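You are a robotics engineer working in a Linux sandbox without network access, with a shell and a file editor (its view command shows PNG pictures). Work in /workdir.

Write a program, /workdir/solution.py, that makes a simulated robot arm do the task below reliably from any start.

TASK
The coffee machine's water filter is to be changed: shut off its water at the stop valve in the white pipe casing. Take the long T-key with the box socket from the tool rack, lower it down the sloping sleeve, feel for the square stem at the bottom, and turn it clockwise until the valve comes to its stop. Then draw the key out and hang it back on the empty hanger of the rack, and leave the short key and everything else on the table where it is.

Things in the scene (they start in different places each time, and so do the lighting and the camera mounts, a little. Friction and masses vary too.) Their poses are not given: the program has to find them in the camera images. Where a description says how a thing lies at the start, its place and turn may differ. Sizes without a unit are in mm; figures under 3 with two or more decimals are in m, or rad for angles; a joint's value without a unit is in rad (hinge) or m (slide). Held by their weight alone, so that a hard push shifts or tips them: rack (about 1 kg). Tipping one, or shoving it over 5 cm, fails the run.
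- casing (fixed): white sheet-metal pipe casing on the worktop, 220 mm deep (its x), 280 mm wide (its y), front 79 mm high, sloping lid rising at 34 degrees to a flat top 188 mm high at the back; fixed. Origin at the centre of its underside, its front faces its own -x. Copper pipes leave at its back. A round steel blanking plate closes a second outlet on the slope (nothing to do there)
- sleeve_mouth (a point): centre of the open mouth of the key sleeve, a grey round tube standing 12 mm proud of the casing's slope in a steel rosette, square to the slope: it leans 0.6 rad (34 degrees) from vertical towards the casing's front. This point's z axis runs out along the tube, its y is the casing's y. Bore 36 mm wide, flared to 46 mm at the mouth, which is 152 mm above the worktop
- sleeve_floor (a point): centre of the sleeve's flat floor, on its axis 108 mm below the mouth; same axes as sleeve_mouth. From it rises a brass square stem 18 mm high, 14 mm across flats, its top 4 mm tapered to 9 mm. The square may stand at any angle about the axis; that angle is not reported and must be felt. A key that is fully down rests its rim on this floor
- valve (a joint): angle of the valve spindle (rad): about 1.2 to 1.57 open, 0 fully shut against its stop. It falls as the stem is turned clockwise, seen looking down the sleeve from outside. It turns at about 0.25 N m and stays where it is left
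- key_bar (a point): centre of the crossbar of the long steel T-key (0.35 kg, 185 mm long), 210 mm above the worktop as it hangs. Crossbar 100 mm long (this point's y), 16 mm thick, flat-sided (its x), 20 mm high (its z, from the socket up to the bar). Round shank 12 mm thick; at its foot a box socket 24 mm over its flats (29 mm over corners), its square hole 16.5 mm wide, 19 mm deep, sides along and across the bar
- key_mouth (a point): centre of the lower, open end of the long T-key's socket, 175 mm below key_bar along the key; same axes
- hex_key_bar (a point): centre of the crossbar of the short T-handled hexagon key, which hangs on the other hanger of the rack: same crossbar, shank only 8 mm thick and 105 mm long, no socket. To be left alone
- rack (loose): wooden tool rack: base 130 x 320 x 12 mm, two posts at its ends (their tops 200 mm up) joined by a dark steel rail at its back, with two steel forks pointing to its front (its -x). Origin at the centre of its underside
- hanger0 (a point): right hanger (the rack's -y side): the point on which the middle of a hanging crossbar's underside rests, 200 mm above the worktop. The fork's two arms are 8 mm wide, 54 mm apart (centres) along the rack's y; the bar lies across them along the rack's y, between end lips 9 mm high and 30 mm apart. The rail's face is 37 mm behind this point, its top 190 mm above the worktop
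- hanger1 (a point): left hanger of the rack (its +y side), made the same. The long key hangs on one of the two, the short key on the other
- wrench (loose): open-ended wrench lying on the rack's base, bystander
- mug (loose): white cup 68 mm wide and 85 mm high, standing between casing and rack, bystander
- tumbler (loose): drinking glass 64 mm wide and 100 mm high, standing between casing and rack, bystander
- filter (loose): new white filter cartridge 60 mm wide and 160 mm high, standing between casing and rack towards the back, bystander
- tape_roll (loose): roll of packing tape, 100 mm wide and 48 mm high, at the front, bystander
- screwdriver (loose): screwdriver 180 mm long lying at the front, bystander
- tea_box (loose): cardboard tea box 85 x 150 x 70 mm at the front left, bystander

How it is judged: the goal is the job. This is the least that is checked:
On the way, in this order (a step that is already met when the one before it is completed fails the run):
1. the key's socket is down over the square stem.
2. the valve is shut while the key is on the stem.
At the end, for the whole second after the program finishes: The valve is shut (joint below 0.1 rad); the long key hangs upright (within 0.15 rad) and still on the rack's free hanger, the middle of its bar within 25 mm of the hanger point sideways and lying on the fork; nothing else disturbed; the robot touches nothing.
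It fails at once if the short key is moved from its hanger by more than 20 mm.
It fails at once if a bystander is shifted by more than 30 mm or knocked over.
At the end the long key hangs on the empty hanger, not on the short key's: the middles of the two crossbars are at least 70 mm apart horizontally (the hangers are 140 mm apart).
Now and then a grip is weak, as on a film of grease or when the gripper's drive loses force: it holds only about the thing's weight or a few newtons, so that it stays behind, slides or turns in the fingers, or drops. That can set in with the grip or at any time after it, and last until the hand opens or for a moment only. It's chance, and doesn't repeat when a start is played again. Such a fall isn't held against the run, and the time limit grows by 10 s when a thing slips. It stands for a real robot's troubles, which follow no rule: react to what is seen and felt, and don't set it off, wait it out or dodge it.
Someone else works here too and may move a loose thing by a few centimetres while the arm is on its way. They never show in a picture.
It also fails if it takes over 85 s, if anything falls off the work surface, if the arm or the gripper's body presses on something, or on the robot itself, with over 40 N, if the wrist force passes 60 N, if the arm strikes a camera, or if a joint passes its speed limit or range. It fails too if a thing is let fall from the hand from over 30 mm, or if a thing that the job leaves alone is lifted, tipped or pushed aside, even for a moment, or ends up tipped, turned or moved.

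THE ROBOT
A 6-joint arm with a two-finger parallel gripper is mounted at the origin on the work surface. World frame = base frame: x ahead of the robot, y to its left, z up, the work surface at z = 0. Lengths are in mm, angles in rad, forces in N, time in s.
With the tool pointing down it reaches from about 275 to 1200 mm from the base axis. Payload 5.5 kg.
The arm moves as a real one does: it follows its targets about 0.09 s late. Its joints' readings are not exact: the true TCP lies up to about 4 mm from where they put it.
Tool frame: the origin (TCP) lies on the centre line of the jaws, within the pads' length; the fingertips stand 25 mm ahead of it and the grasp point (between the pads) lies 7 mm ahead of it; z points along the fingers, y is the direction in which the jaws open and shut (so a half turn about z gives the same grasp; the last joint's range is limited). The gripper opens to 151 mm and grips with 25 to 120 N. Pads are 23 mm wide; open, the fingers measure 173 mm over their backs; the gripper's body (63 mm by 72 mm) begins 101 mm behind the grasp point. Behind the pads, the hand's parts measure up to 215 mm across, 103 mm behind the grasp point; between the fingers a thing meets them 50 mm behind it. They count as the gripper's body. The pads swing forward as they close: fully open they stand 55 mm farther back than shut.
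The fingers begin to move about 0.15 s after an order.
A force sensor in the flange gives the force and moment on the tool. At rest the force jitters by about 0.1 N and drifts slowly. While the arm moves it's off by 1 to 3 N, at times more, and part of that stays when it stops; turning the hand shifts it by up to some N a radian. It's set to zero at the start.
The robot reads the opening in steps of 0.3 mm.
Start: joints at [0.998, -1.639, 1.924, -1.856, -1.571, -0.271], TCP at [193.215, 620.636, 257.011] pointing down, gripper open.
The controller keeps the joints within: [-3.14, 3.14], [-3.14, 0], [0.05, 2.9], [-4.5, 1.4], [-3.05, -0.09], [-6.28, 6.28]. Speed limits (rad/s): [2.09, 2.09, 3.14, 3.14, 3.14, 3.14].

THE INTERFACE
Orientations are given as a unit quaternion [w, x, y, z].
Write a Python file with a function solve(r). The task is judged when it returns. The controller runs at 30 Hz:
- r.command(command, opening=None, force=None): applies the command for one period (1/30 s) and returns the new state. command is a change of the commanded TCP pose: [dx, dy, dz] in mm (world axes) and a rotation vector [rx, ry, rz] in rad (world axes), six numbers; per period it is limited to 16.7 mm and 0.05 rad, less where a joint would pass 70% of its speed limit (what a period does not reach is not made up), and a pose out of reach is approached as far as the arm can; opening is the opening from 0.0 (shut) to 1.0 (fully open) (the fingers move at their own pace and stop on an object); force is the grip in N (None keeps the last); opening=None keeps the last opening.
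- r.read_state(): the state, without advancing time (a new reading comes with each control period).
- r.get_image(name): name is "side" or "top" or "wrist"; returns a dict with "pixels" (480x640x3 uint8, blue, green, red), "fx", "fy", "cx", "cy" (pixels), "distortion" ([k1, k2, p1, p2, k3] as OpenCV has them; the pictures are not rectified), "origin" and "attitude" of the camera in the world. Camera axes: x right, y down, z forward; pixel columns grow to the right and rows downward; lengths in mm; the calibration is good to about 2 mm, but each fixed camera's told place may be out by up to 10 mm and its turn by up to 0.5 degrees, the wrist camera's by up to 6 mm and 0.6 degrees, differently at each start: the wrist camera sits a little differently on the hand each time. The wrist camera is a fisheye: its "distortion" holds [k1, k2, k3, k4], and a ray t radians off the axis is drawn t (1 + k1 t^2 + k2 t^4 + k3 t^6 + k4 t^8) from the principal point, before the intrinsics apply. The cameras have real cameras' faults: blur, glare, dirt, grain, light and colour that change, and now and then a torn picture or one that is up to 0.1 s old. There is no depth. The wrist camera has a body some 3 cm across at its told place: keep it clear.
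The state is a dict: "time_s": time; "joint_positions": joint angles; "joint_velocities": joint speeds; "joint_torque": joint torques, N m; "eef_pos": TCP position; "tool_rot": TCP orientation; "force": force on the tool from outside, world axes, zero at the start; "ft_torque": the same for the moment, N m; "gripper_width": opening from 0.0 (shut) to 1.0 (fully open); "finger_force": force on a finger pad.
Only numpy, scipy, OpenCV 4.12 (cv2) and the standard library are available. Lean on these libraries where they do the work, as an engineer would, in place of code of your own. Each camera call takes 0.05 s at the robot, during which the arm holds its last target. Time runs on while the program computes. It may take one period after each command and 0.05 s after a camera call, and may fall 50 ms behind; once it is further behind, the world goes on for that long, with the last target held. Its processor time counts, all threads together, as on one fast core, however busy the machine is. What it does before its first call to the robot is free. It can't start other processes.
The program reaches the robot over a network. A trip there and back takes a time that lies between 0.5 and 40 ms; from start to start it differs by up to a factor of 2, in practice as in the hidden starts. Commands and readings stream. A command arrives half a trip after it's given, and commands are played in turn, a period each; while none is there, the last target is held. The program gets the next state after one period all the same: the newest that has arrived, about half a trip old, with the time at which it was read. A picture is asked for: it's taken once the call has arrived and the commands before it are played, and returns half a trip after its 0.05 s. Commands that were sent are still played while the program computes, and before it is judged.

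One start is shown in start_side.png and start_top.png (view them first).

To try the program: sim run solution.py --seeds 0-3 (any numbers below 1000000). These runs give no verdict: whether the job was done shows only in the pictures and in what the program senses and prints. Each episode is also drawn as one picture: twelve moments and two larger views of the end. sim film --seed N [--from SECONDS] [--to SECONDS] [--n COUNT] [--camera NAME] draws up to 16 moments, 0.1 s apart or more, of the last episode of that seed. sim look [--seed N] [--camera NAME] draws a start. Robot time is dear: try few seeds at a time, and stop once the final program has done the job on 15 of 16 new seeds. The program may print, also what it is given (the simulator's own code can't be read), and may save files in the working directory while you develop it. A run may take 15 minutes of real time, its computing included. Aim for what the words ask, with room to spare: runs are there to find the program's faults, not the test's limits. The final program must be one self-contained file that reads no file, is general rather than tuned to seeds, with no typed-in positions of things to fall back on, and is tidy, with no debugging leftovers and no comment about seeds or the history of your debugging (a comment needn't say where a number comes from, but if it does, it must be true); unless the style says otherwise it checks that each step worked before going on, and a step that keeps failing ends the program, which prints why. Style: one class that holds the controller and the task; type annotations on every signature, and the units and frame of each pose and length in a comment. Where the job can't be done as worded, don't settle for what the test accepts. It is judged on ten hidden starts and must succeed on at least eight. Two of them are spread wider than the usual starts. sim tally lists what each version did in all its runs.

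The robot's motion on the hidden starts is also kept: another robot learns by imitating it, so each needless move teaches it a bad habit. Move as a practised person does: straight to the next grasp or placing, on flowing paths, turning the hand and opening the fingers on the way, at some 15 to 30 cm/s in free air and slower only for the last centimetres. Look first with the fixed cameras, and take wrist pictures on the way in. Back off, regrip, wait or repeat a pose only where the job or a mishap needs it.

View /workdir/start_side.png

View /workdir/start_top.png

```bash
cd /workdir; ls -la; sim --help; sim run --help; sim film --help; sim look --help; nproc; python3 -V
```

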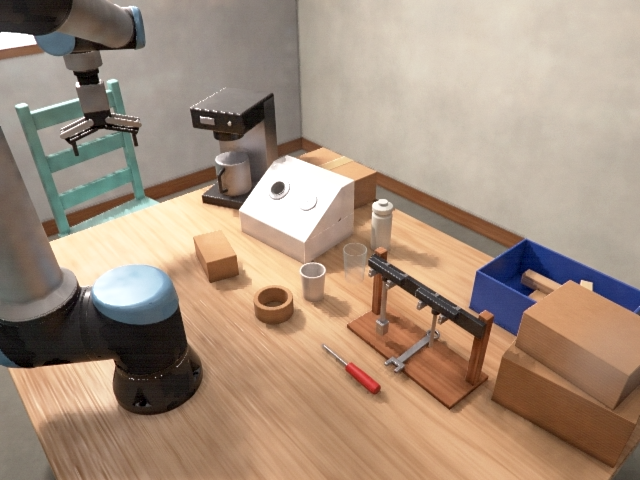

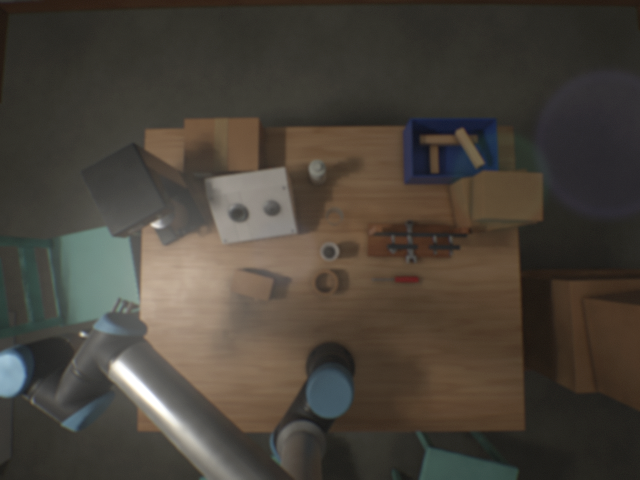

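```text
total 780
drwxr-xr-x  3 agent agent   4096 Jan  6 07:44 .
drwxr-xr-x 23 root  root    4096 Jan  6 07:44 ..
drwxr-xr-x  2 agent agent   4096 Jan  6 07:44 pics
-rw-r--r--  1 agent agent 434550 Jan  1  1970 start_side.png
-rw-r--r--  1 agent agent 344833 Jan  1  1970 start_top.png
usage: sim [-h] {run,look,film,tally} ...

positional arguments:
  {run,look,film,tally}

options:
  -h, --help            show this help message and exit
usage: sim run [-h] [--seeds SEEDS] [--film] program

positional arguments:
  program

options:
  -h, --help     show this help message and exit
  --seeds SEEDS
  --film
usage: sim film [-h] [--seed SEED] [--from START] [--to STOP] [--n N]
                [--camera CAMERA]

options:
  -h, --help       show this help message and exit
  --seed SEED
  --from START
  --to STOP
  --n N
  --camera CAMERA
usage: sim look [-h] [--seed SEED] [--camera CAMERA]

options:
  -h, --help       show this help message and exit
  --seed SEED
  --camera CAMERA
4
Python 3.13.15
```

```bash
cd /workdir; for s in 0 1 2 3; do sim look --seed $s; done; sim look --seed 0 --camera wrist; ls pics; sim tally; python3 -c "import cv2,scipy,numpy;print(cv2.__version__,scipy.__version__,numpy.__version__)"; pip list 2>/dev/null
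```

```text
picture: /workdir/pics/look_1.png
picture: /workdir/pics/look_2.png
picture: /workdir/pics/look_3.png
picture: /workdir/pics/look_4.png
picture: /workdir/pics/look_5.png
look_1.png
look_2.png
look_3.png
look_4.png
look_5.png
no runs yet
4.12.0 1.16.1 2.3.5
```

View /workdir/pics/look_1.png

View /workdir/pics/look_2.png

View /workdir/pics/look_3.png

View /workdir/pics/look_5.png

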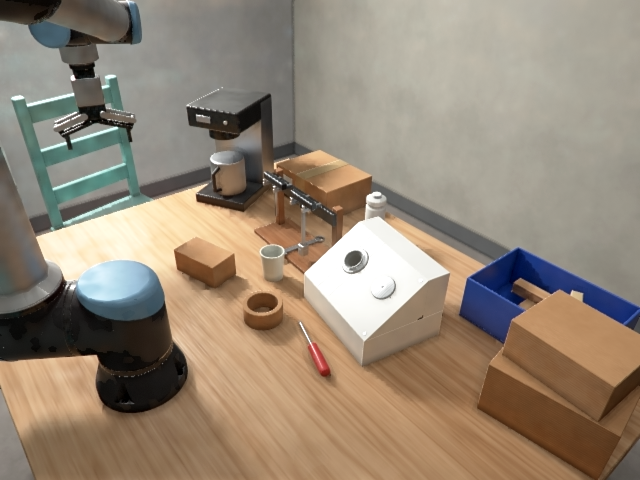

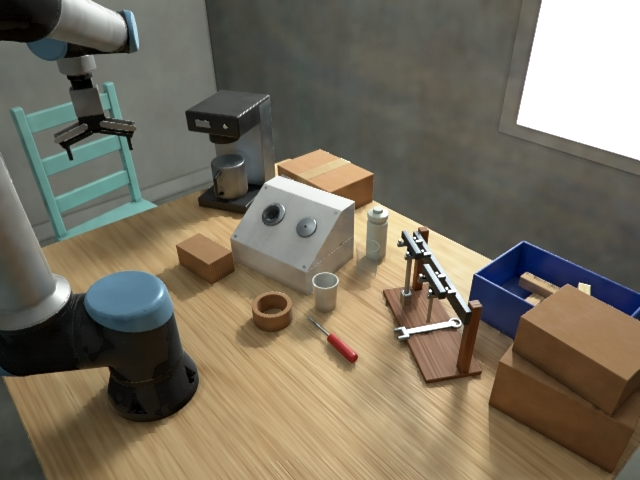

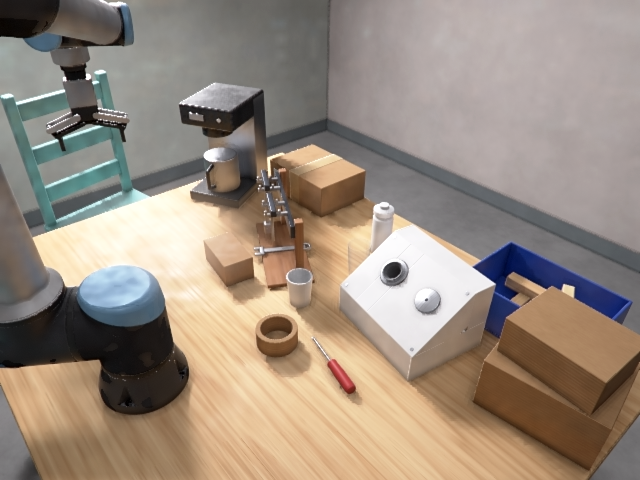

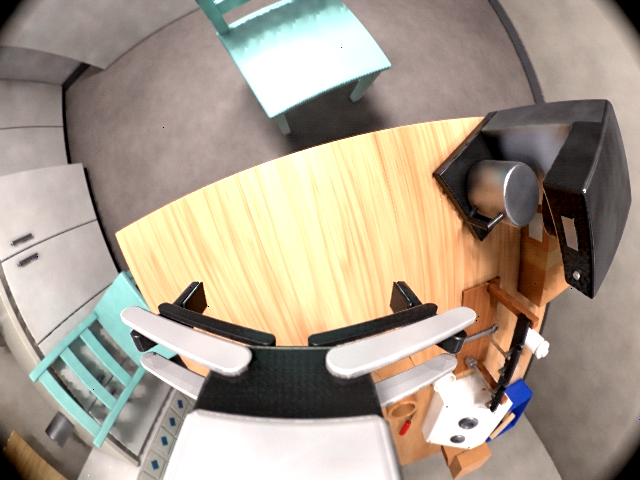

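```bash
cd /workdir; mkdir -p data; cat > cap.py <<'E'
import pickle,time,os,numpy as np
def solve(r):
    s=r.read_state()
    d={'state':s}
    for n in ['side','top','wrist','side','top']:
        d.setdefault(n,[]).append(r.get_image(n))
    k=len([f for f in os.listdir('/workdir/data') if f.startswith('start')])
    pickle.dump(d,open('/workdir/data/start_%02d.pkl'%k,'wb'))
    np.set_printoptions(precision=4,suppress=True)
    if k<2:
        print(s)
        for n in ['side','top','wrist']:
            print(n,{a:b for a,b in d[n][0].items() if a!='pixels'})
    print(k,r.read_state()['time_s'])
E
time sim run cap.py --seeds 0-1; ls data pics
```

```text
seed 0: ran (1.66 s)
  peaks (forces smoothed over 0.04 s; joint_speed as a share of its limit): {'wrist_N': 0.04, 'joint_speed': 0.0}
  printed:
    {'time_s': 0.0, 'joint_positions': array([ 0.998 , -1.6387,  1.9242, -1.8563, -1.5708, -0.271 ]), 'joint_velocities': array([ 0.0008, -0.0005, -0.0016, -0.001 , -0.0017,  0.0001]), 'joint_torque': array([  0.0149, -40.3965, -47.2267,  -4.5711,  -0.0003,   0.0067]), 'eef_pos': array([193.2152, 620.6328, 257.0084]), 'tool_rot': array([0.    , 0.8054, 0.5928, 0.    ]), 'force': array([0., 0., 0.]), 'ft_torque': array([-0.0001, -0.0011,  0.0007]), 'finger_force': 0.0, 'gripper_width': 1.0007957559681697}
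    side {'fx': 509.1, 'fy': 509.1, 'cx': 317.3, 'cy': 246.6, 'distortion': array([-0.0003,  0.    ,  0.    ,  0.    ,  0.    ]), 'origin': array([-195.5597, -832.7575,  854.1092]), 'attitude': array([-0.4436,  0.8313, -0.2943,  0.1596])}
    top {'fx': 332.2857142857143, 'fy': 332.2857142857143, 'cx': 324.6428571428571, 'cy': 240.92857142857142, 'distortion': array([-0.0238,  0.    ,  0.    ,  0.    ,  0.    ]), 'origin': array([ 402.6004,    1.9108, 1279.6883]), 'attitude': array([ 0.0257, -0.703 ,  0.7102, -0.0272])}
    wrist {'fx': 246.508, 'fy': 246.572, 'cx': 308.144, 'cy': 253.012, 'distortion': array([-0.0236,  0.0032, -0.0016, -0.0001]), 'origin': array([230.7043, 704.5045, 455.2964]), 'attitude': array([ 0.1675,  0.9743, -0.148 , -0.0265])}
    1 0.35
seed 1: ran (1.67 s)
  peaks (forces smoothed over 0.04 s; joint_speed as a share of its limit): {'wrist_N': 0.04, 'joint_speed': 0.0}
  printed:
    {'time_s': 0.0, 'joint_positions': array([ 0.998 , -1.6387,  1.9242, -1.8563, -1.5708, -0.271 ]), 'joint_velocities': array([-0.0004,  0.0003, -0.0013, -0.0004,  0.0015,  0.0016]), 'joint_torque': array([  0.0185, -40.4186, -47.2184,  -4.5686,   0.0183,   0.0157]), 'eef_pos': array([193.215 , 620.6365, 257.0098]), 'tool_rot': array([0.    , 0.8054, 0.5928, 0.    ]), 'force': array([0., 0., 0.]), 'ft_torque': array([0.0129, 0.0086, 0.0048]), 'finger_force': 0.0, 'gripper_width': 1.0007957559681697}
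    side {'fx': 509.1, 'fy': 509.1, 'cx': 317.3, 'cy': 246.6, 'distortion': array([-0.0003,  0.    ,  0.    ,  0.    ,  0.    ]), 'origin': array([-195.8814, -818.8444,  869.0083]), 'attitude': array([-0.4409,  0.8285, -0.3103,  0.1513])}
    top {'fx': 332.2857142857143, 'fy': 332.2857142857143, 'cx': 324.6428571428571, 'cy': 240.92857142857142, 'distortion': array([-0.0238,  0.    ,  0.    ,  0.    ,  0.    ]), 'origin': array([ 380.1473,   13.9933, 1297.5717]), 'attitude': array([ 0.0315, -0.6993,  0.7136, -0.0285])}
    wrist {'fx': 246.508, 'fy': 246.572, 'cx': 308.144, 'cy': 253.012, 'distortion': array([-0.0236,  0.0032, -0.0016, -0.0001]), 'origin': array([230.705 , 704.5042, 455.2971]), 'attitude': array([ 0.1675,  0.9743, -0.148 , -0.0265])}
    0 0.3583
2 run
data:
start_00.pkl
start_01.pkl

pics:
look_1.png
look_2.png
look_3.png
look_4.png
look_5.png

real	0m3.348s
user	0m0.021s
sys	0m0.008s
```

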